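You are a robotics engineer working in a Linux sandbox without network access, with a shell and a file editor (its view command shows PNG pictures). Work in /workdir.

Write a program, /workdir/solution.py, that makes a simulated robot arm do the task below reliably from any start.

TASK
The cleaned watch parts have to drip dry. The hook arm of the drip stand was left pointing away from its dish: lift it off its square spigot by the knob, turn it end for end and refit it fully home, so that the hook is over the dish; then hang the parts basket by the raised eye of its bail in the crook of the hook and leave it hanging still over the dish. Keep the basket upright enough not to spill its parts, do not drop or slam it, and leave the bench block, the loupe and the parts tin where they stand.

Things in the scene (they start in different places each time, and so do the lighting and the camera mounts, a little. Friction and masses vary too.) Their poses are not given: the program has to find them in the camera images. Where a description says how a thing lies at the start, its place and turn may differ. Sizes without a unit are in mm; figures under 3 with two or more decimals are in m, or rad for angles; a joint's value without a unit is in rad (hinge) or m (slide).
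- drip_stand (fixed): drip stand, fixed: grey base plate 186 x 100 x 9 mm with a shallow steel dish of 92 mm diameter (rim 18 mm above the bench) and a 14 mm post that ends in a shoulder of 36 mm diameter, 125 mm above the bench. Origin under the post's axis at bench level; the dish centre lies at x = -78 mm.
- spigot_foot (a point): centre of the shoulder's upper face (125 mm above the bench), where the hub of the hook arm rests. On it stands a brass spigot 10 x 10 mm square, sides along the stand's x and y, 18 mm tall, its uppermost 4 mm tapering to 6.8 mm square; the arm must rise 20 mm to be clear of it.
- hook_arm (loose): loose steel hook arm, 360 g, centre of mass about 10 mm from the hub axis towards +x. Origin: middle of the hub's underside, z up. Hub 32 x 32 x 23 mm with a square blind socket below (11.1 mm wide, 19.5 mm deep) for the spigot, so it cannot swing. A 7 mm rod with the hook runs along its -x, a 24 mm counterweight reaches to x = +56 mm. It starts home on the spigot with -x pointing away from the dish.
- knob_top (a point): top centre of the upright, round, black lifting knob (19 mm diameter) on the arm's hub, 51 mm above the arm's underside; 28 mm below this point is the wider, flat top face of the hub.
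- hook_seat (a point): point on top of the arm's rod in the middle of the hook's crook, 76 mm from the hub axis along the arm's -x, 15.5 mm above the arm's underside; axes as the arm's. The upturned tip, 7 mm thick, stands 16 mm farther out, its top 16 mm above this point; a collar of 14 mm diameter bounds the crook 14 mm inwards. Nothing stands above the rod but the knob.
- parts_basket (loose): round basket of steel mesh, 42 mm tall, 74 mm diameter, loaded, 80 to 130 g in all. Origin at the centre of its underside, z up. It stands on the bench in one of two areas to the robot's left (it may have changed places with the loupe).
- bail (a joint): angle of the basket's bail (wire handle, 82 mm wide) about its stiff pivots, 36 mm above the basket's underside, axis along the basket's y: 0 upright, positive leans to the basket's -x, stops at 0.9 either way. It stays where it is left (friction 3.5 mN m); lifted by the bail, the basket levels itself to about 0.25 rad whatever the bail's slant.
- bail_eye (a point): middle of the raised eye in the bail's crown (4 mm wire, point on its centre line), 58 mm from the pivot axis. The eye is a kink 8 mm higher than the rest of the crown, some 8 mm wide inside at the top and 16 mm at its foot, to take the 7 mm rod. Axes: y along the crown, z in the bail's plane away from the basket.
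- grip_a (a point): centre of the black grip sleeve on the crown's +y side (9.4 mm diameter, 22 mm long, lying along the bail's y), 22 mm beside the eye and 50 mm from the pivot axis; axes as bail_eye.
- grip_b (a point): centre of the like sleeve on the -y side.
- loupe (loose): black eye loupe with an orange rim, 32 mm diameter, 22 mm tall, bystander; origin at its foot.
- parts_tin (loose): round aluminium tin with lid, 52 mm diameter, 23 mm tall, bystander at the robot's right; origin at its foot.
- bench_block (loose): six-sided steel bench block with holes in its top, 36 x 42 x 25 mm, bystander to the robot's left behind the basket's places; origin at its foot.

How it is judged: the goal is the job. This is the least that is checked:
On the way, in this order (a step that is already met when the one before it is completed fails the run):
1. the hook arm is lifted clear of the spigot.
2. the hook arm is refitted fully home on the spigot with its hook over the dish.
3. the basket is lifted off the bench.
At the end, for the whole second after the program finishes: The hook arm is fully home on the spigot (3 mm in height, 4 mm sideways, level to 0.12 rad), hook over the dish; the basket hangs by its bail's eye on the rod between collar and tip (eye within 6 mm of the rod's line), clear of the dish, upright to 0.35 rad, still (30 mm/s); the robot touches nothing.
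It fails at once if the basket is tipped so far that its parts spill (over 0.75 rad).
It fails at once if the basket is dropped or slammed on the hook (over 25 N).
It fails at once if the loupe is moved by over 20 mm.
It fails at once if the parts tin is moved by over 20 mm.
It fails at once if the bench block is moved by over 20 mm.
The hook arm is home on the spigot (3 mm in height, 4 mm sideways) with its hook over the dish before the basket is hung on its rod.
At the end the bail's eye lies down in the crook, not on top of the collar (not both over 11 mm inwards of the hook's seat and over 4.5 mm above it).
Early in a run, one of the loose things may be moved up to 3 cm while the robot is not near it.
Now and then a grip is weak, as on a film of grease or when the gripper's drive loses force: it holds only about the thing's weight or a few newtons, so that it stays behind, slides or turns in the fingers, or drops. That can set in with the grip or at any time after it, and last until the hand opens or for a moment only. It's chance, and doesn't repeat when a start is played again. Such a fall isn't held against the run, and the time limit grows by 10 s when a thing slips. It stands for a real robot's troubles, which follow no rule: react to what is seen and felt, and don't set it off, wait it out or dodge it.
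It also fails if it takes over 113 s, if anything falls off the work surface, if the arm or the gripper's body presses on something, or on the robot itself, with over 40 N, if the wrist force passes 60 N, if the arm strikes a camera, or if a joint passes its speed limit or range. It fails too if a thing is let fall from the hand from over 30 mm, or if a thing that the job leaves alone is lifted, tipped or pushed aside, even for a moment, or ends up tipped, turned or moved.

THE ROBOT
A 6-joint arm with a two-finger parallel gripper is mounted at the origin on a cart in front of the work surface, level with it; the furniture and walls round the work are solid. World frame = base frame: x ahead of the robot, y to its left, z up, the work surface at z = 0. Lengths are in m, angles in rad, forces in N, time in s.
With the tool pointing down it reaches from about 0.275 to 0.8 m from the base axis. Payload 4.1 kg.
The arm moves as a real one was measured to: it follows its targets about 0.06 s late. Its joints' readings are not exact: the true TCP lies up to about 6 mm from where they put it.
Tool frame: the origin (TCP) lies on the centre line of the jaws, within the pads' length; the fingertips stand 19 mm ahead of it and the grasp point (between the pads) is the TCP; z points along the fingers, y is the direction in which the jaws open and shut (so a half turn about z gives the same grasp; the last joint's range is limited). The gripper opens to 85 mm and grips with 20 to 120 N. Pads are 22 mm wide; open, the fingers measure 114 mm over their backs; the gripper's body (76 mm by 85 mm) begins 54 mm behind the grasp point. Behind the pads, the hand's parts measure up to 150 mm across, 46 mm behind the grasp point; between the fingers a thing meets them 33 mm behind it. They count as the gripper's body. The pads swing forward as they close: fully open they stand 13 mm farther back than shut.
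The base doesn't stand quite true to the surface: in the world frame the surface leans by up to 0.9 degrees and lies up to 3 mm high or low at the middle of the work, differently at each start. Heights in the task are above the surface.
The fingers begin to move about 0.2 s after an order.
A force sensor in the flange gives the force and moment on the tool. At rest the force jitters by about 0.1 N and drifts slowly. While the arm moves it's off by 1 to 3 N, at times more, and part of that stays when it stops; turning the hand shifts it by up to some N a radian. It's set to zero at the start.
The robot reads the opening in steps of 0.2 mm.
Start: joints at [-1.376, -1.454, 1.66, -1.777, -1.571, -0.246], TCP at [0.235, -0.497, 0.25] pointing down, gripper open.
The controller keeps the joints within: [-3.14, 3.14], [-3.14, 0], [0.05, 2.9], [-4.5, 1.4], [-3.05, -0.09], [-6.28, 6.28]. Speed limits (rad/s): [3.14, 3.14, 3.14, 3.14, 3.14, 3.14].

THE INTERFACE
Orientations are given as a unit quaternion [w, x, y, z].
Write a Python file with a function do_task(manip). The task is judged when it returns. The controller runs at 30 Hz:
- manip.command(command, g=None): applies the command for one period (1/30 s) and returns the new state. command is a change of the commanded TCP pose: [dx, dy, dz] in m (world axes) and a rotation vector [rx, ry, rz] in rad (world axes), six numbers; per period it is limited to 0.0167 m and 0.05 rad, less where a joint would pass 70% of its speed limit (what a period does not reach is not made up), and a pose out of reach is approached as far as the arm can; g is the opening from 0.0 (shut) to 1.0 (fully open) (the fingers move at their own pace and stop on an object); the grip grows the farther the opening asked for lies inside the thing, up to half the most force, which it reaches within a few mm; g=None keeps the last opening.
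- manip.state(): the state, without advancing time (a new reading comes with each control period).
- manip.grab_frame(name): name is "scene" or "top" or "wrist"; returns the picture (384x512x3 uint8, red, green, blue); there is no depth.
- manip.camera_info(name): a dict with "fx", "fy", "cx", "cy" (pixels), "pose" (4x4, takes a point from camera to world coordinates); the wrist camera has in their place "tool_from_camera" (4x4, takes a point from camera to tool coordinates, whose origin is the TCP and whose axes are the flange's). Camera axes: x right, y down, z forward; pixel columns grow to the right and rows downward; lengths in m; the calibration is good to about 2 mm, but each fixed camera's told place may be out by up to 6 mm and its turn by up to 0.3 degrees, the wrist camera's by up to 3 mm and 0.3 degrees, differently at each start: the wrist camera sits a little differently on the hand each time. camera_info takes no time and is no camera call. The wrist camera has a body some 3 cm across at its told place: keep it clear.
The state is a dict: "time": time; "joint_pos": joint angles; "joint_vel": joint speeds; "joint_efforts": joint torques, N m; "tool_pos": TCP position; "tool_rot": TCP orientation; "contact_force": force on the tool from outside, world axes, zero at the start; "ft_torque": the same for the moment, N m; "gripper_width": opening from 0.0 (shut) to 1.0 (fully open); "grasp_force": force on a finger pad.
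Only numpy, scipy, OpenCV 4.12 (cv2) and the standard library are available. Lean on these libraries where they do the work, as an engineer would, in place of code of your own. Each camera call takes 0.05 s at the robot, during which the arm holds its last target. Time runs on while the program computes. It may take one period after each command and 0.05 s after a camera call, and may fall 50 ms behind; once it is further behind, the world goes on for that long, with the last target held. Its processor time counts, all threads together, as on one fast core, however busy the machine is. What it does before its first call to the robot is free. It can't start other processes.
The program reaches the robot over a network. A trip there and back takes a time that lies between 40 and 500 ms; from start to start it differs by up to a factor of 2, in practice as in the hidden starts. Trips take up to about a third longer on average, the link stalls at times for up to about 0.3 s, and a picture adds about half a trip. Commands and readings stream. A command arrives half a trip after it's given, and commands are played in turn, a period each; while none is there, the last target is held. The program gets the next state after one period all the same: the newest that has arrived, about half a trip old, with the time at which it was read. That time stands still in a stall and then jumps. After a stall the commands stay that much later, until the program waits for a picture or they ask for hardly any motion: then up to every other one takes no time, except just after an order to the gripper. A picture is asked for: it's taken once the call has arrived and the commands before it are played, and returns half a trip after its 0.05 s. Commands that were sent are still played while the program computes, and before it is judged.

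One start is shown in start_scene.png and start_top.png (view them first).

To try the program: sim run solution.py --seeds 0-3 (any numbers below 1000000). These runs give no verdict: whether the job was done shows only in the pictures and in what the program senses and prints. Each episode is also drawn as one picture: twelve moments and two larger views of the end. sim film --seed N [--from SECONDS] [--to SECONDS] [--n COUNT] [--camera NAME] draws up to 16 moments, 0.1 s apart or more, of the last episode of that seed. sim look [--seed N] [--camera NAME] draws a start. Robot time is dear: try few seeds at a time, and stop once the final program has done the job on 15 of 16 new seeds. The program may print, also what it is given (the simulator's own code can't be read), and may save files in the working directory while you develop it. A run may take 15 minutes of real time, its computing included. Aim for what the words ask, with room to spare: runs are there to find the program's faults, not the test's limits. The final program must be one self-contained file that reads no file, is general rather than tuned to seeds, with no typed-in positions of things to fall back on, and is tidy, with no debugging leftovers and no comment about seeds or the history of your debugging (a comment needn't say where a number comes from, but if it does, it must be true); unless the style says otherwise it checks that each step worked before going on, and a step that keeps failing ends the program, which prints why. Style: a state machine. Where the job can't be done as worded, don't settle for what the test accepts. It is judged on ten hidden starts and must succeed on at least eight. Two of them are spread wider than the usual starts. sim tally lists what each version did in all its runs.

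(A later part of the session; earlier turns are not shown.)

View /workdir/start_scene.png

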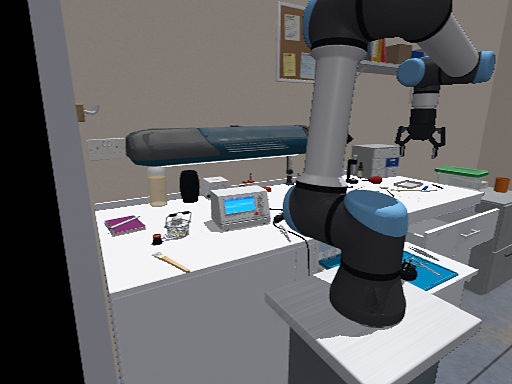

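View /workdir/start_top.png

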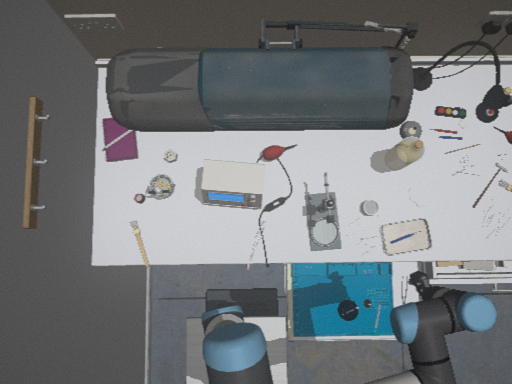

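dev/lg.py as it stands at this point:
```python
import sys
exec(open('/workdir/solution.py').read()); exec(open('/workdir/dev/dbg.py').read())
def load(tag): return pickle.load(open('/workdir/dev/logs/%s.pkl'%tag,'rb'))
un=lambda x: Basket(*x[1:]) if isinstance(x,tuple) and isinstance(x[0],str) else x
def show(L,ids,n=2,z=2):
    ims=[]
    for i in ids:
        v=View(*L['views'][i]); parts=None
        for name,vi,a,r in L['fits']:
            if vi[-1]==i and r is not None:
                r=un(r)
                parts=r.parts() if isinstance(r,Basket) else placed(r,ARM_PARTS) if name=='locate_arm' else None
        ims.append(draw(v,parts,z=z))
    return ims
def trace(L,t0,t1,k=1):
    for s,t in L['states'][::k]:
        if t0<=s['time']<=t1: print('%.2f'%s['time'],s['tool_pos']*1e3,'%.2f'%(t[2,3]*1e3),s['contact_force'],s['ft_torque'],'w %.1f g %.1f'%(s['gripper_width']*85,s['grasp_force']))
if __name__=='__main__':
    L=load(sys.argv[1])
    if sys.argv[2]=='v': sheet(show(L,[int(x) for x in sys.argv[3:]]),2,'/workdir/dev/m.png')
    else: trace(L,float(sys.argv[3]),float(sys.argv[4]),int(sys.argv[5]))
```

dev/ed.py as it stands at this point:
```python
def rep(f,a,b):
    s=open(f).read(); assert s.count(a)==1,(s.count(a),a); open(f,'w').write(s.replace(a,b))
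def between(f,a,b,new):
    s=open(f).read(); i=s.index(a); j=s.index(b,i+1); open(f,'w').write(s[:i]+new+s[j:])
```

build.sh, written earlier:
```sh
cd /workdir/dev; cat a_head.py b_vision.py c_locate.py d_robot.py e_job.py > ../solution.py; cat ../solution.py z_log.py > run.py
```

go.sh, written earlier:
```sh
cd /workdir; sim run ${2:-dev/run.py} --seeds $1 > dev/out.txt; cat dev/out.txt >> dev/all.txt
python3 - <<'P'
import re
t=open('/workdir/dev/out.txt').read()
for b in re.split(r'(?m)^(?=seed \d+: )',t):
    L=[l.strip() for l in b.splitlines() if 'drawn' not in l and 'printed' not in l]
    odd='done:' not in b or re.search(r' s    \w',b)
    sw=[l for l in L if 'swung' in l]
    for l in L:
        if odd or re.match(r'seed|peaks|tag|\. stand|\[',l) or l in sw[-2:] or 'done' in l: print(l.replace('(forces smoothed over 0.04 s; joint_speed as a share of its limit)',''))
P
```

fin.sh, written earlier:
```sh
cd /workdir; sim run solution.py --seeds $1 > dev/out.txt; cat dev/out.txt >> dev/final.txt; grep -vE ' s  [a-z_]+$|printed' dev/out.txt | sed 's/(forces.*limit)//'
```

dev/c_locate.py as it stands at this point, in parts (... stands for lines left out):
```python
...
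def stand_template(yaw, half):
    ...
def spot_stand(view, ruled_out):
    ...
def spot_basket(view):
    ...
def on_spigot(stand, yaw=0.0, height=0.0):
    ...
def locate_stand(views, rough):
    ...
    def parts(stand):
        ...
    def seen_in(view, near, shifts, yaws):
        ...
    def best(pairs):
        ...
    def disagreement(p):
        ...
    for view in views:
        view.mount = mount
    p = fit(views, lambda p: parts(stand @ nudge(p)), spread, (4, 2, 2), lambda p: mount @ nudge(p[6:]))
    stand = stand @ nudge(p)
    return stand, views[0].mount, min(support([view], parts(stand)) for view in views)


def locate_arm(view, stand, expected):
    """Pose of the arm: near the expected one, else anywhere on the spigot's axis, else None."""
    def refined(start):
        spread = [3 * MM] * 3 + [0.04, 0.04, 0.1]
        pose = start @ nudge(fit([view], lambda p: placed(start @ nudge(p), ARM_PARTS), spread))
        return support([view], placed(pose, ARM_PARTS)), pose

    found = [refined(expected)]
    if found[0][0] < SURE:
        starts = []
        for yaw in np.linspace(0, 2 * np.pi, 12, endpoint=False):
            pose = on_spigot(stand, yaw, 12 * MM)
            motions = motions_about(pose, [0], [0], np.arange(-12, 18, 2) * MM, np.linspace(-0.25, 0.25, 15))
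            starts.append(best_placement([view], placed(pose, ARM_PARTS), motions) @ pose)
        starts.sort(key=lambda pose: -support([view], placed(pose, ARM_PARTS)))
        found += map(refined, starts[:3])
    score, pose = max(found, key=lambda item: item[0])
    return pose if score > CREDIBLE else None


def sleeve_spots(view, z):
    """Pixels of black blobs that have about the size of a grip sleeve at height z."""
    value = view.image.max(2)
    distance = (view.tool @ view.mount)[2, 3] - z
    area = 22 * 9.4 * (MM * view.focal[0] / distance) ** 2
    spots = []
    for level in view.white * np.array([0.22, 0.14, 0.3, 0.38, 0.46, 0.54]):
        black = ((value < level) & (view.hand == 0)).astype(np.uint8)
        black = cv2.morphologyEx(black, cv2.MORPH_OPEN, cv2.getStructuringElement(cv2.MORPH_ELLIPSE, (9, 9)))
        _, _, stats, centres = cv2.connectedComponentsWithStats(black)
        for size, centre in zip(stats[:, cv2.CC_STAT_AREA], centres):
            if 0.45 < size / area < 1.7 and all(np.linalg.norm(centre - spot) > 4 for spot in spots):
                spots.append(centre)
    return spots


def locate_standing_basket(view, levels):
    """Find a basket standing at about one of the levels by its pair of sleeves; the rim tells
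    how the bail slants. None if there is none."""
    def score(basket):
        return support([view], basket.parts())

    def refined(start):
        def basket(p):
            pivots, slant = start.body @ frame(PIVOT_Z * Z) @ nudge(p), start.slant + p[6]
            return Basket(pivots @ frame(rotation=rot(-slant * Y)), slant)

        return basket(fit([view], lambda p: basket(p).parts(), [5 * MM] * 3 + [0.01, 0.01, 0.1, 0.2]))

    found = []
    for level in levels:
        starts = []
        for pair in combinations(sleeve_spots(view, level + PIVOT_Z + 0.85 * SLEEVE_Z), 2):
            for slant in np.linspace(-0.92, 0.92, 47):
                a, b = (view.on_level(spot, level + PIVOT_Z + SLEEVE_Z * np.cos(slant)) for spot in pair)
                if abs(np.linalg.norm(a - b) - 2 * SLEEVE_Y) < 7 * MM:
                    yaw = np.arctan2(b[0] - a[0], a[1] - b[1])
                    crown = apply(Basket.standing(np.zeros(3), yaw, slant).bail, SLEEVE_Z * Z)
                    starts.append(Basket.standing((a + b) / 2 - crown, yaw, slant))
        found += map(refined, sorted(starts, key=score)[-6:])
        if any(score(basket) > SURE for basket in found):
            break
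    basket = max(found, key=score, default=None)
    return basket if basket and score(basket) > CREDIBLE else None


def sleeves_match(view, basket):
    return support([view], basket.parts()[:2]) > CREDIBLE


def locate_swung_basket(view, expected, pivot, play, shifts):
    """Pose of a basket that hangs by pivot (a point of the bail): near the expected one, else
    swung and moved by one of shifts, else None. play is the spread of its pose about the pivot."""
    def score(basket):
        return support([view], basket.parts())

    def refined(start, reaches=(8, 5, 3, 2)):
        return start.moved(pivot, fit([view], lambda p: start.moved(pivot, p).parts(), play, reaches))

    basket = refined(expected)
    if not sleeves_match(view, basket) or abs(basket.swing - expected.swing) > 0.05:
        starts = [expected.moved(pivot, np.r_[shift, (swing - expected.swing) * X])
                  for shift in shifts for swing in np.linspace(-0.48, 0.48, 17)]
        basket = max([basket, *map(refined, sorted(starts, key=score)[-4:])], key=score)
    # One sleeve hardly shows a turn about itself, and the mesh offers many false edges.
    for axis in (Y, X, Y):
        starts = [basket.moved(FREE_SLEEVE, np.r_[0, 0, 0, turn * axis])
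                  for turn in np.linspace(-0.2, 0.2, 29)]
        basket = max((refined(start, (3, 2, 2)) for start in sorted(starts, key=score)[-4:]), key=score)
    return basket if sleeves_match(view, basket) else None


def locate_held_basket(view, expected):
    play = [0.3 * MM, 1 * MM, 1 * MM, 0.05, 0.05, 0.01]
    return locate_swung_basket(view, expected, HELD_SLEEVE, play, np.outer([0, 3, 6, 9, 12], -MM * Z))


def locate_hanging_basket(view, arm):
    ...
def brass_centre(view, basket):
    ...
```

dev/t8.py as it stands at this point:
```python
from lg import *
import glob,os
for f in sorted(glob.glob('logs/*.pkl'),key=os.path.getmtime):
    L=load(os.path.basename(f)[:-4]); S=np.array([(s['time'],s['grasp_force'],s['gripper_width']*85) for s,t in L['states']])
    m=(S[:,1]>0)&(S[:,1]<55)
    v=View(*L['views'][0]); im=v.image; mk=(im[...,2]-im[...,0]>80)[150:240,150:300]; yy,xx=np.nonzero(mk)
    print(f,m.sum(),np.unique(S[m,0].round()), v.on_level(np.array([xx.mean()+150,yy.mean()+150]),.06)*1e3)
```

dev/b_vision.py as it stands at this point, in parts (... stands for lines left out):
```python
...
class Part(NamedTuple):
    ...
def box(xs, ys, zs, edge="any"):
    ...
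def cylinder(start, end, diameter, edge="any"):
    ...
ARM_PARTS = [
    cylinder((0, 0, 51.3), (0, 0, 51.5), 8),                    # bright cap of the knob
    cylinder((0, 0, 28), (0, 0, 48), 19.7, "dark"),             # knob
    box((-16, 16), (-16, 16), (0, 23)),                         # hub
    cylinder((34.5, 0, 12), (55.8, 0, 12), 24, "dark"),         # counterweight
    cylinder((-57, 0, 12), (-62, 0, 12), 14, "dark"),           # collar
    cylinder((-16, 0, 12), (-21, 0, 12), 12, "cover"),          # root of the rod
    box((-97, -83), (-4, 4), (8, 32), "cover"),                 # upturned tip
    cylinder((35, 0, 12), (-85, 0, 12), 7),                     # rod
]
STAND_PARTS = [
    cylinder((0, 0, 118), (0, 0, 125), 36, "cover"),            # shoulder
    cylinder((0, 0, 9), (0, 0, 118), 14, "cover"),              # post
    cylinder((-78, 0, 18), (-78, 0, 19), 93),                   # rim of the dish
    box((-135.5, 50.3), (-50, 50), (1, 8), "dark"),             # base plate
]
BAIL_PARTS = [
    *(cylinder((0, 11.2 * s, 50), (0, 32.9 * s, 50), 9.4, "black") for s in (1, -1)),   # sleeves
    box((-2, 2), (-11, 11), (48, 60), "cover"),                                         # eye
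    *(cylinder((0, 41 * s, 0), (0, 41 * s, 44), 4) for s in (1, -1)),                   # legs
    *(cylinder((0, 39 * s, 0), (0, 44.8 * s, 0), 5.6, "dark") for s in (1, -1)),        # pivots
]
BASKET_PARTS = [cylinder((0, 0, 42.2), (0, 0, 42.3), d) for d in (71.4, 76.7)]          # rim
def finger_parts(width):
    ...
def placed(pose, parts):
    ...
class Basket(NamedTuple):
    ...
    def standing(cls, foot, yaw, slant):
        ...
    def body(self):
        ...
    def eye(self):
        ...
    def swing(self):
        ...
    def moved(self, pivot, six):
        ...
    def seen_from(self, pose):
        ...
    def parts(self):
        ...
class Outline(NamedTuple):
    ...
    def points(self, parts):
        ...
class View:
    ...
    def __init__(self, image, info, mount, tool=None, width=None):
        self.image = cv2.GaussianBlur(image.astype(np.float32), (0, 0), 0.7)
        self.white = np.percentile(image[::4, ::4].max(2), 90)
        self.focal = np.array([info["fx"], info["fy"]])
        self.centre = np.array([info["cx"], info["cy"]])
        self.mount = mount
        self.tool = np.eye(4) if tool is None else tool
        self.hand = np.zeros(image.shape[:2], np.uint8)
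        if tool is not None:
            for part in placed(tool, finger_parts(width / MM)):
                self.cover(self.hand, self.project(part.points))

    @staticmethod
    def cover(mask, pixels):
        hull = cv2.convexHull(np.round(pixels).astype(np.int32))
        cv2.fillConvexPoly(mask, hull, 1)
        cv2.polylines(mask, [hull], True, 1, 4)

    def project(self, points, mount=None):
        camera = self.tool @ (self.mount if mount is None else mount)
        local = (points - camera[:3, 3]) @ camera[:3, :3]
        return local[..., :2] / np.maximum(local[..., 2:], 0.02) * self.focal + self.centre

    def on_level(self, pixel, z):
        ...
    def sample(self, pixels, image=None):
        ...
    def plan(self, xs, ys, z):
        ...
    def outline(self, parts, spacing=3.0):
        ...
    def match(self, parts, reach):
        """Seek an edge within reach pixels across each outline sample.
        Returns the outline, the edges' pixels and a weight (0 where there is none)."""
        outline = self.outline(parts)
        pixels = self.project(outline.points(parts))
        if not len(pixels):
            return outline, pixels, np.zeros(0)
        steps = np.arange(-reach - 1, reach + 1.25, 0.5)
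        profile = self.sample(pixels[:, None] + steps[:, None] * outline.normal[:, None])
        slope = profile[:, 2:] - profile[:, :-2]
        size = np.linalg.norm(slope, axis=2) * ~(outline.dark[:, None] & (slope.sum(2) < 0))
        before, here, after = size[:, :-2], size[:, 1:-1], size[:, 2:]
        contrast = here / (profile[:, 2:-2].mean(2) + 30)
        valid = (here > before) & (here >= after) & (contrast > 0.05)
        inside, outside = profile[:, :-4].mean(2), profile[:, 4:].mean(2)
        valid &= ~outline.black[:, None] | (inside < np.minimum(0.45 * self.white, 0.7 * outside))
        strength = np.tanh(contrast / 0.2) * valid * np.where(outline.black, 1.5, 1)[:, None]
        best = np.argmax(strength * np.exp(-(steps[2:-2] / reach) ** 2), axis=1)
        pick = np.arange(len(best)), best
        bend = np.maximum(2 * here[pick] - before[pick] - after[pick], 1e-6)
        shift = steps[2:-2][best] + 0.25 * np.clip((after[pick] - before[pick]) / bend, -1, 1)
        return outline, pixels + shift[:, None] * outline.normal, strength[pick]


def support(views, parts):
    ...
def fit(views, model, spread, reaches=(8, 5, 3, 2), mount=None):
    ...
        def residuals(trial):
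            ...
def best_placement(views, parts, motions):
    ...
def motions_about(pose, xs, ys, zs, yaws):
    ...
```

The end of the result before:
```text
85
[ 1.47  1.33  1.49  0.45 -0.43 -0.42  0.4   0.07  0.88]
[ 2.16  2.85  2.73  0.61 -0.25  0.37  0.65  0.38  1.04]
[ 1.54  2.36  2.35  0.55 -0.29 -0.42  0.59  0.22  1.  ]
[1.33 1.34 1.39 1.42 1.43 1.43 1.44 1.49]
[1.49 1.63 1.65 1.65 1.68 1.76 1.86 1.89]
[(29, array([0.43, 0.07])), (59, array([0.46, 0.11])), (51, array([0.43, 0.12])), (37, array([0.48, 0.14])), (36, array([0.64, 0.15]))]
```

```bash
cd /workdir/dev; sh go.sh 5002,335; grep -E "arm \[|swung" out.txt | awk '{printf "%s ",$NF}'; t=($(grep tag out.txt | awk '{print $2}')); python3 - ${t[@]} <<'E'
from lg import *
sheet(show(load(sys.argv[1]),[6,11])+show(load(sys.argv[2]),[11,12]),2)
E
```

View /workdir/dev/m.png

```text
seed 5002: ran (53.67 s, 3.67 s of it while the program computed)
peaks : {'wrist_N': 10.28, 'joint_speed': 0.4}
tag 382654
0.0 s  survey_stand
. stand [1, 2, 3] [ 569.5 -305.1   -4.5] [  10.4    6.2 -354.4] rough [2.2 2.6] -0.06 cam [ 0.3 -0.6  0. ] sup 0.95 seat [ 498.9 -280.3  136.6]
7.7 s  grip_knob
. arm [4] [ 0.2 -0.3 -0.2] yaw -3.139 up [-0.007 -0.007] sup 0.91
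10.8 s  lift_arm
. arm [5] [ 0.1 -0.2 24.6] yaw -3.139 up [-0.006 -0.007] sup 0.92
12.6 s  turn_arm
. arm [6] [-0.2 -0.  24.5] yaw 0.002 up [0.002 0.001] sup 0.92
16.3 s  seat_arm
. arm [7] [ 0.  -0.1 -0.2] yaw 0.000 up [0.001 0.003] sup 0.91
21.1 s  release_knob
. arm [8] [ 0.1  0.4 -0.8] yaw 0.001 up [0.001 0.004] sup 0.92
23.5 s  spot_basket
23.5 s  locate_basket
. standing_basket [10] eye [543.3 192.6  85.6] yaw 0.010 up [-0.53 -0.01] slant 0.57 z0 0.4 sup 0.98
. standing_basket [11] eye [543.9 192.9  86. ] yaw 0.009 up [-0.53 -0.01] slant 0.56 z0 0.7 sup 0.95
28.9 s  grip_bail
32.8 s  lift_basket
. swung_basket [12] eye [574.7 193.  142.4] yaw -3.139 up [-0.01 -0.01] slant -0.01 z0 48.4 sup 0.91
34.5 s  carry_basket
. swung_basket [13] eye [ 461.4 -266.4  167.8] yaw 2.792 up [0. 0.] slant -0.01 z0 73.8 sup 0.91
39.1 s  thread_bail
40.6 s  check_over_crook
. swung_basket [14] eye [ 499.2 -280.2  166.9] yaw 2.793 up [ 0.   -0.01] slant -0.00 z0 72.9 sup 0.92
41.3 s  lower_eye
45.2 s  release_basket
47.5 s  await_stillness
[270.2 181.8][270.1 181.6][270.1 181.6][270.1 181.6][270.1 181.6]  51.2 s  check_hanging
. swung_basket [20] eye [ 498.3 -279.6  137. ] yaw 2.786 up [-0.01 -0.01] slant -0.01 z0 43.0 sup 0.91
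. arm [20] [-0.   0.4  0.2] yaw 0.001 up [-0.002  0.   ] sup 0.90
51.8 s    the eye is 1.4 mm from the hook's seat, the basket tilts 0.02 rad
51.8 s  done: the basket hangs still on the hook, over the dish
seed 335: ran (56.9 s, 4.19 s of it while the program computed)
peaks : {'wrist_N': 10.99, 'joint_speed': 0.4}
tag 346027
0.0 s  survey_stand
. stand [1, 2, 3] [ 487.2 -347.6    3.5] [-2.9 -0.2 70.3] rough [ -4.3 -15.2] -0.02 cam [ 0.5 -1.9 -0. ] sup 0.92 seat [ 411.4 -352.5  144. ]
7.6 s  grip_knob
. arm [4] [ 0.1 -0.7 -0. ] yaw -3.141 up [-0.003 -0.001] sup 0.86
11.0 s  lift_arm
. arm [5] [ 0.1 -0.5 24.6] yaw -3.141 up [-0.004 -0.003] sup 0.92
12.9 s  turn_arm
. arm [6] [-0.2  0.2 24.5] yaw 0.002 up [ 0.002 -0.001] sup 0.93
16.7 s  seat_arm
. arm [7] [-0.1 -0.2 -0.2] yaw 0.001 up [0.003 0.003] sup 0.91
22.2 s  release_knob
. arm [8] [-0.1  0.5 -0.2] yaw 0.003 up [0.005 0.002] sup 0.91
24.9 s  spot_basket
24.9 s  locate_basket
. standing_basket [10] eye [588.4 209.9  91.9] yaw 2.781 up [-0.36  0.13] slant -0.39 z0 2.2 sup 0.87
. standing_basket [11] eye [589.7 209.6  91.5] yaw 2.783 up [-0.35  0.13] slant -0.39 z0 1.8 sup 0.85
30.1 s  grip_bail
34.2 s  lift_basket
. swung_basket [12] eye [610.2 201.5 145.1] yaw 2.783 up [ 0.01 -0.  ] slant 0.01 z0 51.1 sup 0.76
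35.9 s  carry_basket
. swung_basket [13] eye [ 371.8 -354.8  175. ] yaw -3.069 up [-0. -0.] slant 0.00 z0 81.0 sup 0.81
41.4 s  thread_bail
42.8 s  check_over_crook
. swung_basket [14] eye [ 411.4 -352.1  175.3] yaw -3.069 up [ 0. -0.] slant 0.00 z0 81.3 sup 0.76
43.5 s  lower_eye
47.8 s  release_basket
50.2 s  await_stillness
[270.  183.6][270.  183.7][269.8 183.5][269.9 183.5][269.9 183.4]  54.3 s  check_hanging
. swung_basket [20] eye [ 409.3 -351.8  143.5] yaw -3.065 up [-0.07  0.  ] slant -0.07 z0 49.6 sup 0.74
. arm [20] [-0.   0.6  0.3] yaw 0.003 up [-0.004  0.002] sup 0.90
55.0 s    the eye is 2.2 mm from the hook's seat, the basket tilts 0.01 rad
55.0 s  done: the basket hangs still on the hook, over the dish
2 run
0.91 0.92 0.92 0.91 0.92 0.91 0.91 0.92 0.91 0.90 0.86 0.92 0.93 0.91 0.91 0.76 0.81 0.76 0.74 0.90
```

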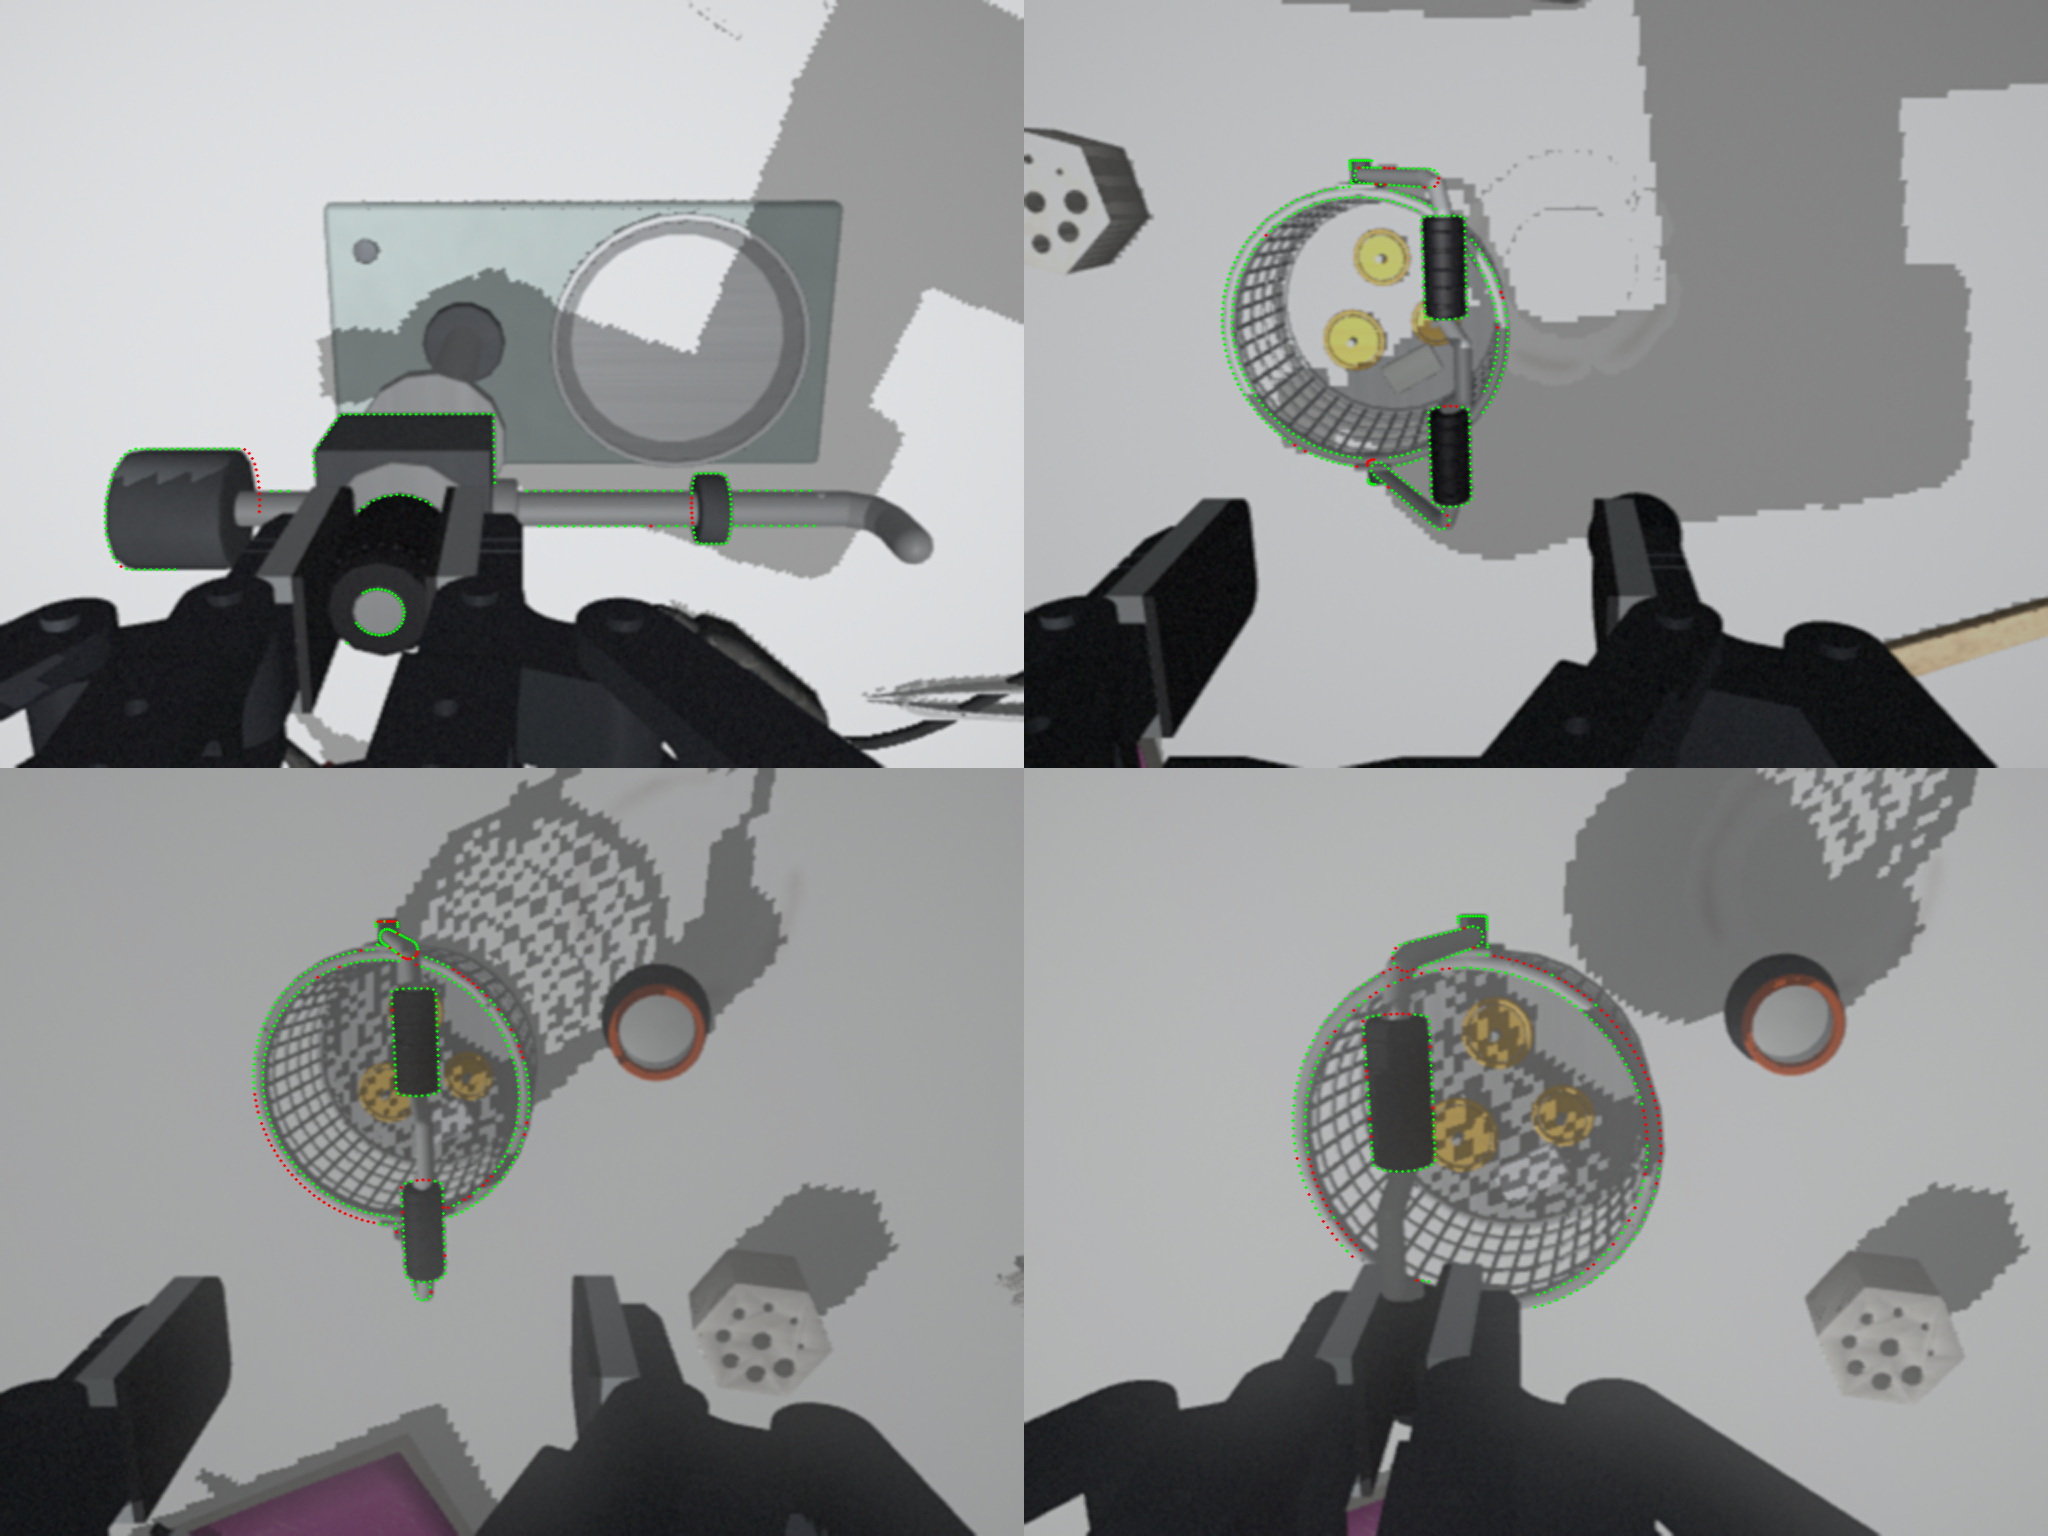

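```bash
cd /workdir/dev; cat > t11.py <<'E'
from lg import *
import glob,os
from multiprocessing import Pool
def one(f):
    L=load(os.path.basename(f)[:-4]); o=[]; S=L['fits'][0][3][0]
    for h in (0,.25):
      for n,vi,a,r in L['fits']:
        im,*rest=L['views'][vi[0]]; v=View((im*(1-h)+h*np.percentile(im,90)).astype(np.uint8),*rest); r=un(r)
        if n=='locate_standing_basket': b=locate_standing_basket(v,a[0] if np.ndim(a[0]) else [a[0]])
        elif n=='locate_swung_basket': b=locate_held_basket(v,un(a[0])) if a[1][1] else locate_hanging_basket(v,on_spigot(S))
        elif n=='locate_arm' and vi[0]==8:
            o.append('empty' if locate_hanging_basket(v,on_spigot(S)) is None and locate_standing_basket(v,[0,.016]) is None else 'FALSE'); continue
        else: continue
        o.append('NONE' if b is None else '%.1f/%.2f'%(np.linalg.norm(b.eye-r.eye)*1e3,support([v],b.parts()[:2])))
      o.append('|')
    return f[5:11]+' '+' '.join(o)
print(*Pool(4).map(one,sorted(glob.glob('logs/*.pkl'),key=os.path.getmtime)),sep='\n')
E
python3 - <<'E'
from ed import *
rep('b_vision.py',"np.minimum(0.45 * self.white, 0.7 * outside)","np.minimum(self.black + 0.4 * (self.white - self.black), 0.87 * outside)")
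rep('b_vision.py',"        valid &= ~outline.black[:, None] | (inside < np.minimum(self.black + 0.4 * (self.white - self.black), 0.87 * outside))","        valid &= ~outline.black[:, None] | (inside < np.minimum(self.grey(0.4), 0.87 * outside))")
rep('b_vision.py',"self.white = np.percentile(image[::4, ::4].max(2), 90)","self.black, self.white = np.percentile(image[::4, ::4].max(2), [3, 90])")
rep('b_vision.py',"    def project(self",'''    def grey(self, share):
        """The brightness at a share of the way from the picture's black to its white."""
        return self.black + share * (self.white - self.black)

    def project(self''')
rep('c_locate.py',"view.white * np.array([0.22, 0.14, 0.3, 0.38, 0.46, 0.54])","view.grey(np.array([0.17, 0.09, 0.25, 0.33, 0.41, 0.5]))")
E
sh build.sh; OPENBLAS_NUM_THREADS=1 python3 t11.py
```

```text
397912 empty 0.0/0.96 0.5/0.92 0.1/0.96 0.8/0.99 0.2/0.93 | empty 0.2/0.96 0.7/0.92 0.2/0.96 0.7/0.99 0.1/0.93 |
380797 empty 0.1/0.96 0.2/0.93 0.1/0.92 0.1/0.93 0.4/0.91 | empty 0.1/0.96 0.2/0.93 0.1/0.92 0.1/0.94 0.4/0.91 |
362636 empty 0.1/0.97 0.8/0.93 1.5/0.93 1.3/0.94 0.1/0.91 | empty 0.4/0.97 0.8/0.93 1.4/0.92 1.3/0.93 0.1/0.91 |
373922 empty 0.6/0.96 0.2/0.85 0.3/0.89 0.2/0.90 1.0/0.94 | empty 1.3/1.00 0.2/0.85 0.2/0.90 0.1/0.92 1.2/0.94 |
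360181 empty 0.0/0.99 0.6/0.94 0.7/0.95 0.7/0.96 0.2/0.94 | empty 0.3/0.97 0.6/0.94 0.7/0.95 1.0/0.94 0.3/0.94 |
349433 empty 0.1/0.94 2.0/0.92 0.8/0.85 1.5/0.89 0.5/0.91 | empty 0.7/0.96 2.0/0.92 0.7/0.93 0.4/0.92 0.5/0.91 |
363219 empty 0.8/0.99 0.9/0.93 0.5/0.92 1.2/0.94 0.5/0.90 | empty 0.2/0.99 1.0/0.93 0.5/0.89 0.9/0.93 0.5/0.89 |
385918 empty 1.0/0.99 0.1/0.96 0.0/0.92 0.0/0.88 0.0/0.92 0.0/0.93 | empty 0.8/0.99 0.0/0.94 0.0/0.90 0.1/0.88 0.1/0.90 0.1/0.93 |
339889 empty 0.0/1.00 1.0/0.90 0.3/0.92 0.1/0.90 0.1/0.90 0.0/0.95 | empty 1.1/1.00 0.1/0.89 0.4/0.92 0.1/0.90 0.1/0.90 0.0/0.95 |
356578 empty 0.0/1.00 0.0/0.96 0.1/0.92 0.2/0.93 0.1/0.93 0.0/0.94 | empty 0.2/0.95 0.1/0.91 0.1/0.92 0.1/0.93 0.7/0.90 0.0/0.93 |
365703 empty 0.0/0.95 0.0/0.97 0.1/0.90 0.5/0.94 0.0/0.93 0.1/0.93 | empty 0.1/0.95 0.1/0.98 0.0/0.92 0.2/0.92 0.0/0.92 0.1/0.91 |
377257 empty 0.0/1.00 0.0/0.96 0.2/0.92 0.0/0.93 0.1/0.93 0.0/0.94 | empty 0.2/1.00 0.0/0.96 0.2/0.92 0.0/0.93 0.0/0.92 0.2/0.93 |
363880 empty 0.1/0.99 0.1/0.97 0.2/0.93 0.0/0.92 0.0/0.96 0.0/0.95 | empty 0.2/0.99 0.2/0.97 0.2/0.92 0.1/0.92 0.1/0.94 0.1/0.94 |
340570 empty 0.0/0.96 0.1/0.96 0.1/0.89 0.4/0.99 0.0/0.96 0.0/0.87 0.0/0.90 0.0/0.89 0.4/0.93 | empty 1.3/0.94 0.0/0.94 0.1/0.89 0.2/0.99 0.1/0.91 0.0/0.86 0.0/0.90 0.1/0.89 0.1/0.93 |
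333546 empty 0.0/0.97 0.1/0.79 0.1/0.86 0.0/0.92 0.0/0.85 0.0/0.89 | empty 0.1/0.96 0.0/0.78 0.1/0.85 0.2/0.92 0.1/0.85 0.0/0.88 |
361009 empty 0.1/0.93 0.0/0.90 0.0/0.83 0.1/0.88 0.0/0.88 0.2/0.93 | empty 0.5/0.91 0.1/0.90 0.2/0.80 0.3/0.87 0.1/0.87 0.3/0.94 |
351196 empty 3.1/0.94 0.2/0.95 0.0/0.88 0.0/0.89 0.0/0.89 0.0/0.96 | empty 3.3/0.93 0.5/0.94 0.2/0.89 0.2/0.92 0.1/0.86 0.1/0.96 |
337472 empty 0.1/0.99 0.6/0.97 0.1/0.89 1.1/0.94 0.0/0.95 0.5/0.93 | empty 0.2/0.99 0.1/0.96 0.0/0.89 0.2/0.90 0.2/0.96 0.3/0.93 |
395086 empty 0.1/1.00 0.0/0.97 0.0/0.99 0.0/0.96 0.0/0.94 0.0/0.94 0.0/0.96 0.0/0.93 | empty 0.0/1.00 0.1/0.97 0.0/0.99 0.0/0.96 0.0/0.94 0.1/0.94 0.1/0.96 0.0/0.93 |
347030 empty 1.3/0.96 0.6/0.98 0.0/0.89 0.0/0.96 0.0/0.97 0.0/0.89 0.3/0.89 0.0/0.90 0.0/0.95 | empty 1.0/0.97 0.2/0.98 0.0/0.89 0.1/0.96 0.0/0.95 0.0/0.89 0.0/0.90 0.0/0.90 0.0/0.94 |
382654 empty 0.0/0.99 0.0/0.96 1.1/0.94 0.0/0.99 0.0/0.99 0.0/0.94 | empty 1.3/0.97 0.2/0.97 1.0/0.94 0.4/0.97 0.1/0.99 0.1/0.94 |
346027 empty 0.3/0.90 0.0/0.95 0.1/0.84 0.0/0.91 0.0/0.90 0.7/0.91 | empty 0.5/0.91 0.2/0.93 1.6/0.82 0.1/0.90 0.2/0.86 0.8/0.90 |
```

```bash
cd /workdir/dev; : > final.txt; sh fin.sh 7000-7003; grep -q -E "giving up|stopped at" out.txt || sh fin.sh 7004-7007
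```

```text
seed 7000: ran (52.4 s, 3.89 s of it while the program computed)
  peaks : {'wrist_N': 13.53, 'joint_speed': 0.4}
      50.6 s    the eye is 1.7 mm from the hook's seat, the basket tilts 0.01 rad
      50.6 s  done: the basket hangs still on the hook, over the dish
seed 7001: ran (57.6 s, 3.99 s of it while the program computed)
  peaks : {'wrist_N': 12.85, 'joint_speed': 0.4}
      55.8 s    the eye is 2.5 mm from the hook's seat, the basket tilts 0.01 rad
      55.8 s  done: the basket hangs still on the hook, over the dish
seed 7002: ran (52.03 s, 3.85 s of it while the program computed)
  peaks : {'wrist_N': 11.69, 'joint_speed': 0.4}
      50.3 s    the eye is 1.3 mm from the hook's seat, the basket tilts 0.02 rad
      50.3 s  done: the basket hangs still on the hook, over the dish
seed 7003: ran (51.94 s, 3.64 s of it while the program computed)
  peaks : {'wrist_N': 10.75, 'joint_speed': 0.4}
      50.1 s    the eye is 1.4 mm from the hook's seat, the basket tilts 0.00 rad
      50.1 s  done: the basket hangs still on the hook, over the dish
seed 7000 drawn, picture: /workdir/pics/film_36_7000.png
seed 7001 drawn, picture: /workdir/pics/film_36_7001.png
seed 7002 drawn, picture: /workdir/pics/film_36_7002.png
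seed 7003 drawn, picture: /workdir/pics/film_36_7003.png
4 run
seed 7004: ran (60.78 s, 4.25 s of it while the program computed)
  peaks : {'wrist_N': 10.56, 'joint_speed': 0.4}
      11.9 s    the arm slipped while being lifted
      15.6 s    the arm is not home with its hook over the dish
      59.0 s    the eye is 1.5 mm from the hook's seat, the basket tilts 0.01 rad
      59.0 s  done: the basket hangs still on the hook, over the dish
seed 7005: ran (54.1 s, 3.88 s of it while the program computed)
  peaks : {'wrist_N': 11.5, 'joint_speed': 0.45}
      52.3 s    the eye is 1.2 mm from the hook's seat, the basket tilts 0.02 rad
      52.3 s  done: the basket hangs still on the hook, over the dish
seed 7006: ran (51.43 s, 3.6 s of it while the program computed)
  peaks : {'wrist_N': 12.27, 'joint_speed': 0.4}
      49.6 s    the eye is 1.2 mm from the hook's seat, the basket tilts 0.02 rad
      49.6 s  done: the basket hangs still on the hook, over the dish
seed 7007: ran (53.68 s, 3.67 s of it while the program computed)
  peaks : {'wrist_N': 11.09, 'joint_speed': 0.4}
      51.9 s    the eye is 1.8 mm from the hook's seat, the basket tilts 0.01 rad
      51.9 s  done: the basket hangs still on the hook, over the dish
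seed 7004 drawn, picture: /workdir/pics/film_40_7004.png
seed 7005 drawn, picture: /workdir/pics/film_40_7005.png
seed 7006 drawn, picture: /workdir/pics/film_40_7006.png
seed 7007 drawn, picture: /workdir/pics/film_40_7007.png
4 run
```

```bash
cd /workdir; cp $(sim film --seed 7004 --from 9.5 --to 25 --n 16 --camera wrist | sed 's/picture: //') dev/m2.png; cd dev; sh fin.sh 7008-7011; grep -q -E "giving up|stopped at" out.txt || sh fin.sh 7012-7015
```

View /workdir/dev/m2.png

```text
seed 7008: ran (57.31 s, 3.67 s of it while the program computed)
  peaks : {'wrist_N': 11.24, 'joint_speed': 0.4}
      55.5 s    the eye is 1.3 mm from the hook's seat, the basket tilts 0.01 rad
      55.5 s  done: the basket hangs still on the hook, over the dish
seed 7009: ran (56.36 s, 3.63 s of it while the program computed)
  peaks : {'wrist_N': 11.32, 'joint_speed': 0.4}
      54.5 s    the eye is 1.2 mm from the hook's seat, the basket tilts 0.02 rad
      54.5 s  done: the basket hangs still on the hook, over the dish
seed 7010: ran (50.61 s, 3.53 s of it while the program computed)
  peaks : {'wrist_N': 11.73, 'joint_speed': 0.45}
      48.8 s    the eye is 1.2 mm from the hook's seat, the basket tilts 0.01 rad
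      48.8 s  done: the basket hangs still on the hook, over the dish
seed 7011: ran (51.1 s, 3.57 s of it while the program computed)
  peaks : {'wrist_N': 12.87, 'joint_speed': 0.4}
      49.3 s    the eye is 1.5 mm from the hook's seat, the basket tilts 0.01 rad
      49.3 s  done: the basket hangs still on the hook, over the dish
seed 7008 drawn, picture: /workdir/pics/film_44_7008.png
seed 7009 drawn, picture: /workdir/pics/film_44_7009.png
seed 7010 drawn, picture: /workdir/pics/film_44_7010.png
seed 7011 drawn, picture: /workdir/pics/film_44_7011.png
4 run
seed 7012: ran (51.6 s, 3.51 s of it while the program computed)
  peaks : {'wrist_N': 11.99, 'joint_speed': 0.41}
      49.8 s    the eye is 1.7 mm from the hook's seat, the basket tilts 0.02 rad
      49.8 s  done: the basket hangs still on the hook, over the dish
seed 7013: ran (49.18 s, 3.62 s of it while the program computed)
  peaks : {'wrist_N': 12.44, 'joint_speed': 0.4}
      47.4 s    the eye is 1.0 mm from the hook's seat, the basket tilts 0.00 rad
      47.4 s  done: the basket hangs still on the hook, over the dish
seed 7014: ran (51.38 s, 3.54 s of it while the program computed)
  peaks : {'wrist_N': 10.99, 'joint_speed': 0.4}
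      49.6 s    the eye is 1.8 mm from the hook's seat, the basket tilts 0.00 rad
      49.6 s  done: the basket hangs still on the hook, over the dish
seed 7015: ran (51.34 s, 3.71 s of it while the program computed)
  peaks : {'wrist_N': 11.57, 'joint_speed': 0.41}
      49.6 s    the eye is 1.9 mm from the hook's seat, the basket tilts 0.00 rad
      49.6 s  done: the basket hangs still on the hook, over the dish
seed 7012 drawn, picture: /workdir/pics/film_48_7012.png
seed 7013 drawn, picture: /workdir/pics/film_48_7013.png
seed 7014 drawn, picture: /workdir/pics/film_48_7014.png
seed 7015 drawn, picture: /workdir/pics/film_48_7015.png
4 run
```

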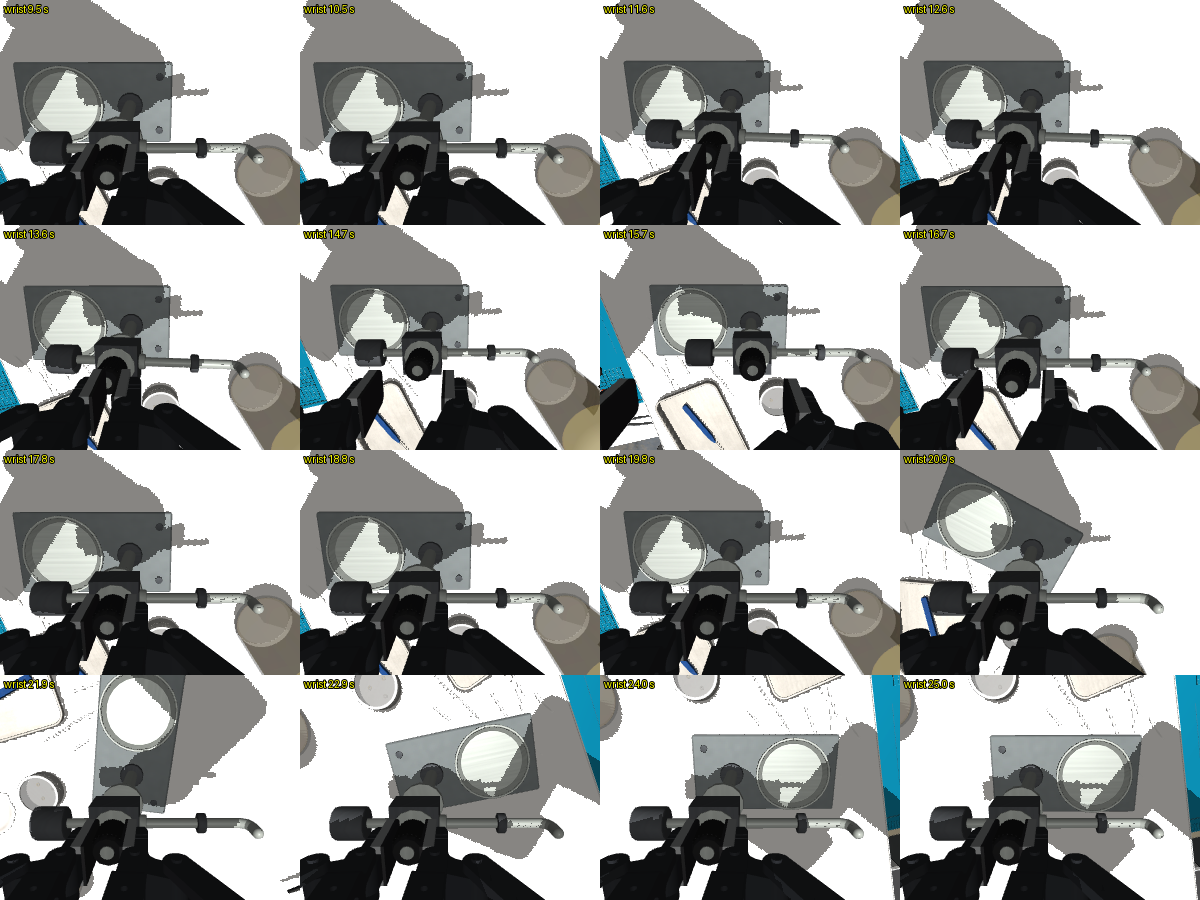

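```bash
cd /workdir; python3 -c "
import cv2,glob,numpy as np
ims=[cv2.imread(glob.glob('pics/film_*_%d.png'%s)[0])[750:1050,0:470] for s in range(7000,7016)]
cv2.imwrite('dev/m.png',np.vstack([np.hstack(ims[i:i+4]) for i in range(0,16,4)]))"; sim tally; grep -niE "seed|debug|pickle|imwrite|[^.a-z] open\(" solution.py; python3 -m pyflakes solution.py; wc -l solution.py
```

View /workdir/dev/m.png

```text
version 1, dev/p0.py: 1 runs, on seeds 0; peak wrist force 1 N, highest fall 0 mm, largest shift of a thing to be left alone 0 mm
version 2, dev/p1.py: 3 runs, on seeds 0,20,23; peak wrist force 4 N, highest fall 0 mm, largest shift of a thing to be left alone 0 mm
version 3, dev/run.py: 1 runs, on seeds 0; peak wrist force 10 N, highest fall 0 mm, largest shift of a thing to be left alone 0 mm
version 4, dev/run.py: 3 runs, on seeds 0-2; peak wrist force 11 N, highest fall 0 mm, largest shift of a thing to be left alone 0 mm
version 5, dev/run.py: 4 runs, on seeds 3,8,11,20; peak wrist force 13 N, highest fall 0 mm, largest shift of a thing to be left alone 0 mm
version 6, dev/run.py: 6 runs, on seeds 100-105; peak wrist force 13 N, highest fall 0 mm, largest shift of a thing to be left alone 0 mm
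version 7, dev/run.py: 6 runs, on seeds 100,106-110; peak wrist force 14 N, highest fall 0 mm, largest shift of a thing to be left alone 0 mm
version 8, dev/runA.py: 1 runs, on seeds 307; peak wrist force 11 N, highest fall 0 mm, largest shift of a thing to be left alone 0 mm
version 9, dev/runB.py: 1 runs, on seeds 300; peak wrist force 14 N, highest fall 0 mm, largest shift of a thing to be left alone 0 mm
version 10, solution.py: 4 runs, on seeds 5000-5003; peak wrist force 14 N, highest fall 0 mm, largest shift of a thing to be left alone 0 mm
version 11, dev/run.py: 2 runs, on seeds 335,5002; peak wrist force 11 N, highest fall 0 mm, largest shift of a thing to be left alone 0 mm
version 12, solution.py as it stands: 16 runs, on seeds 7000-7015; peak wrist force 14 N, highest fall 0 mm, largest shift of a thing to be left alone 0 mm
1094 solution.py
```

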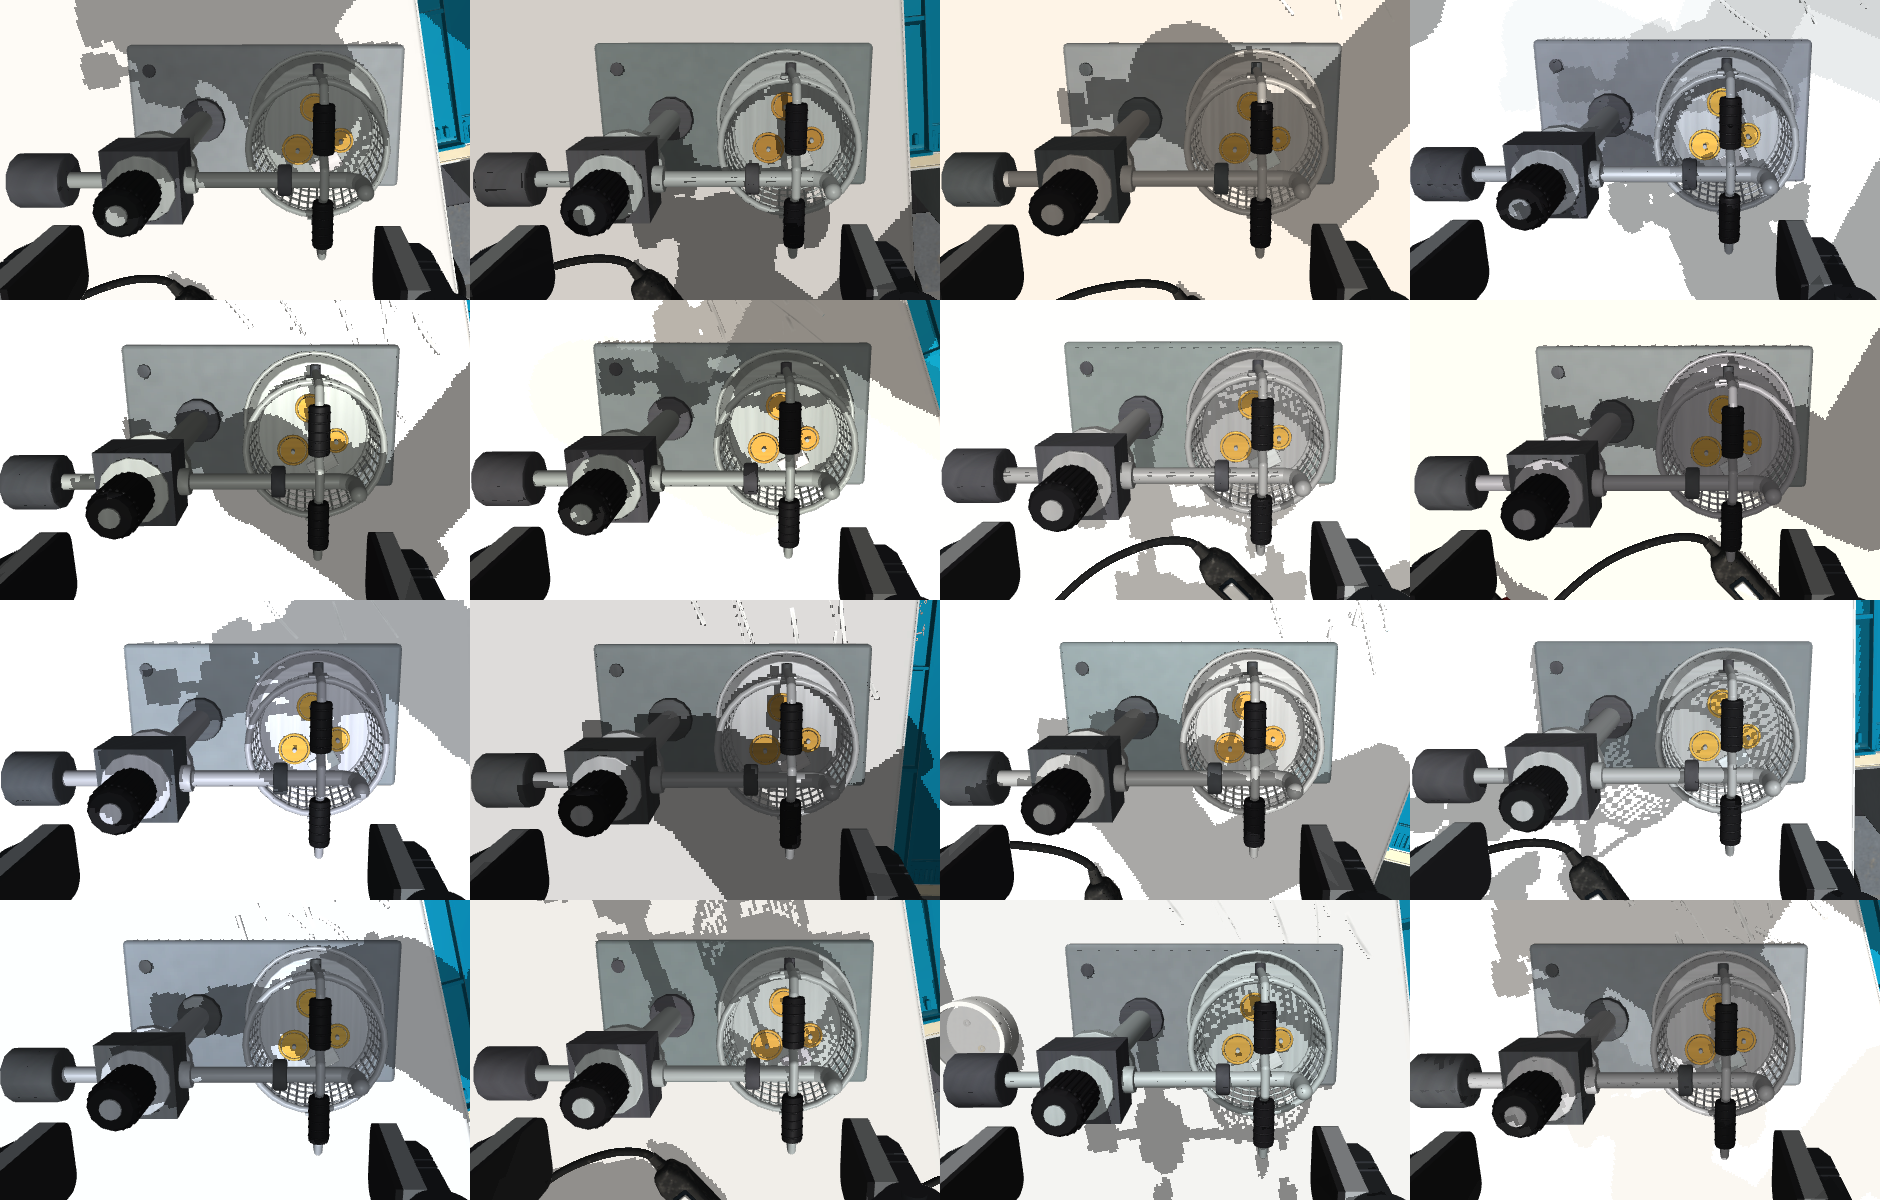

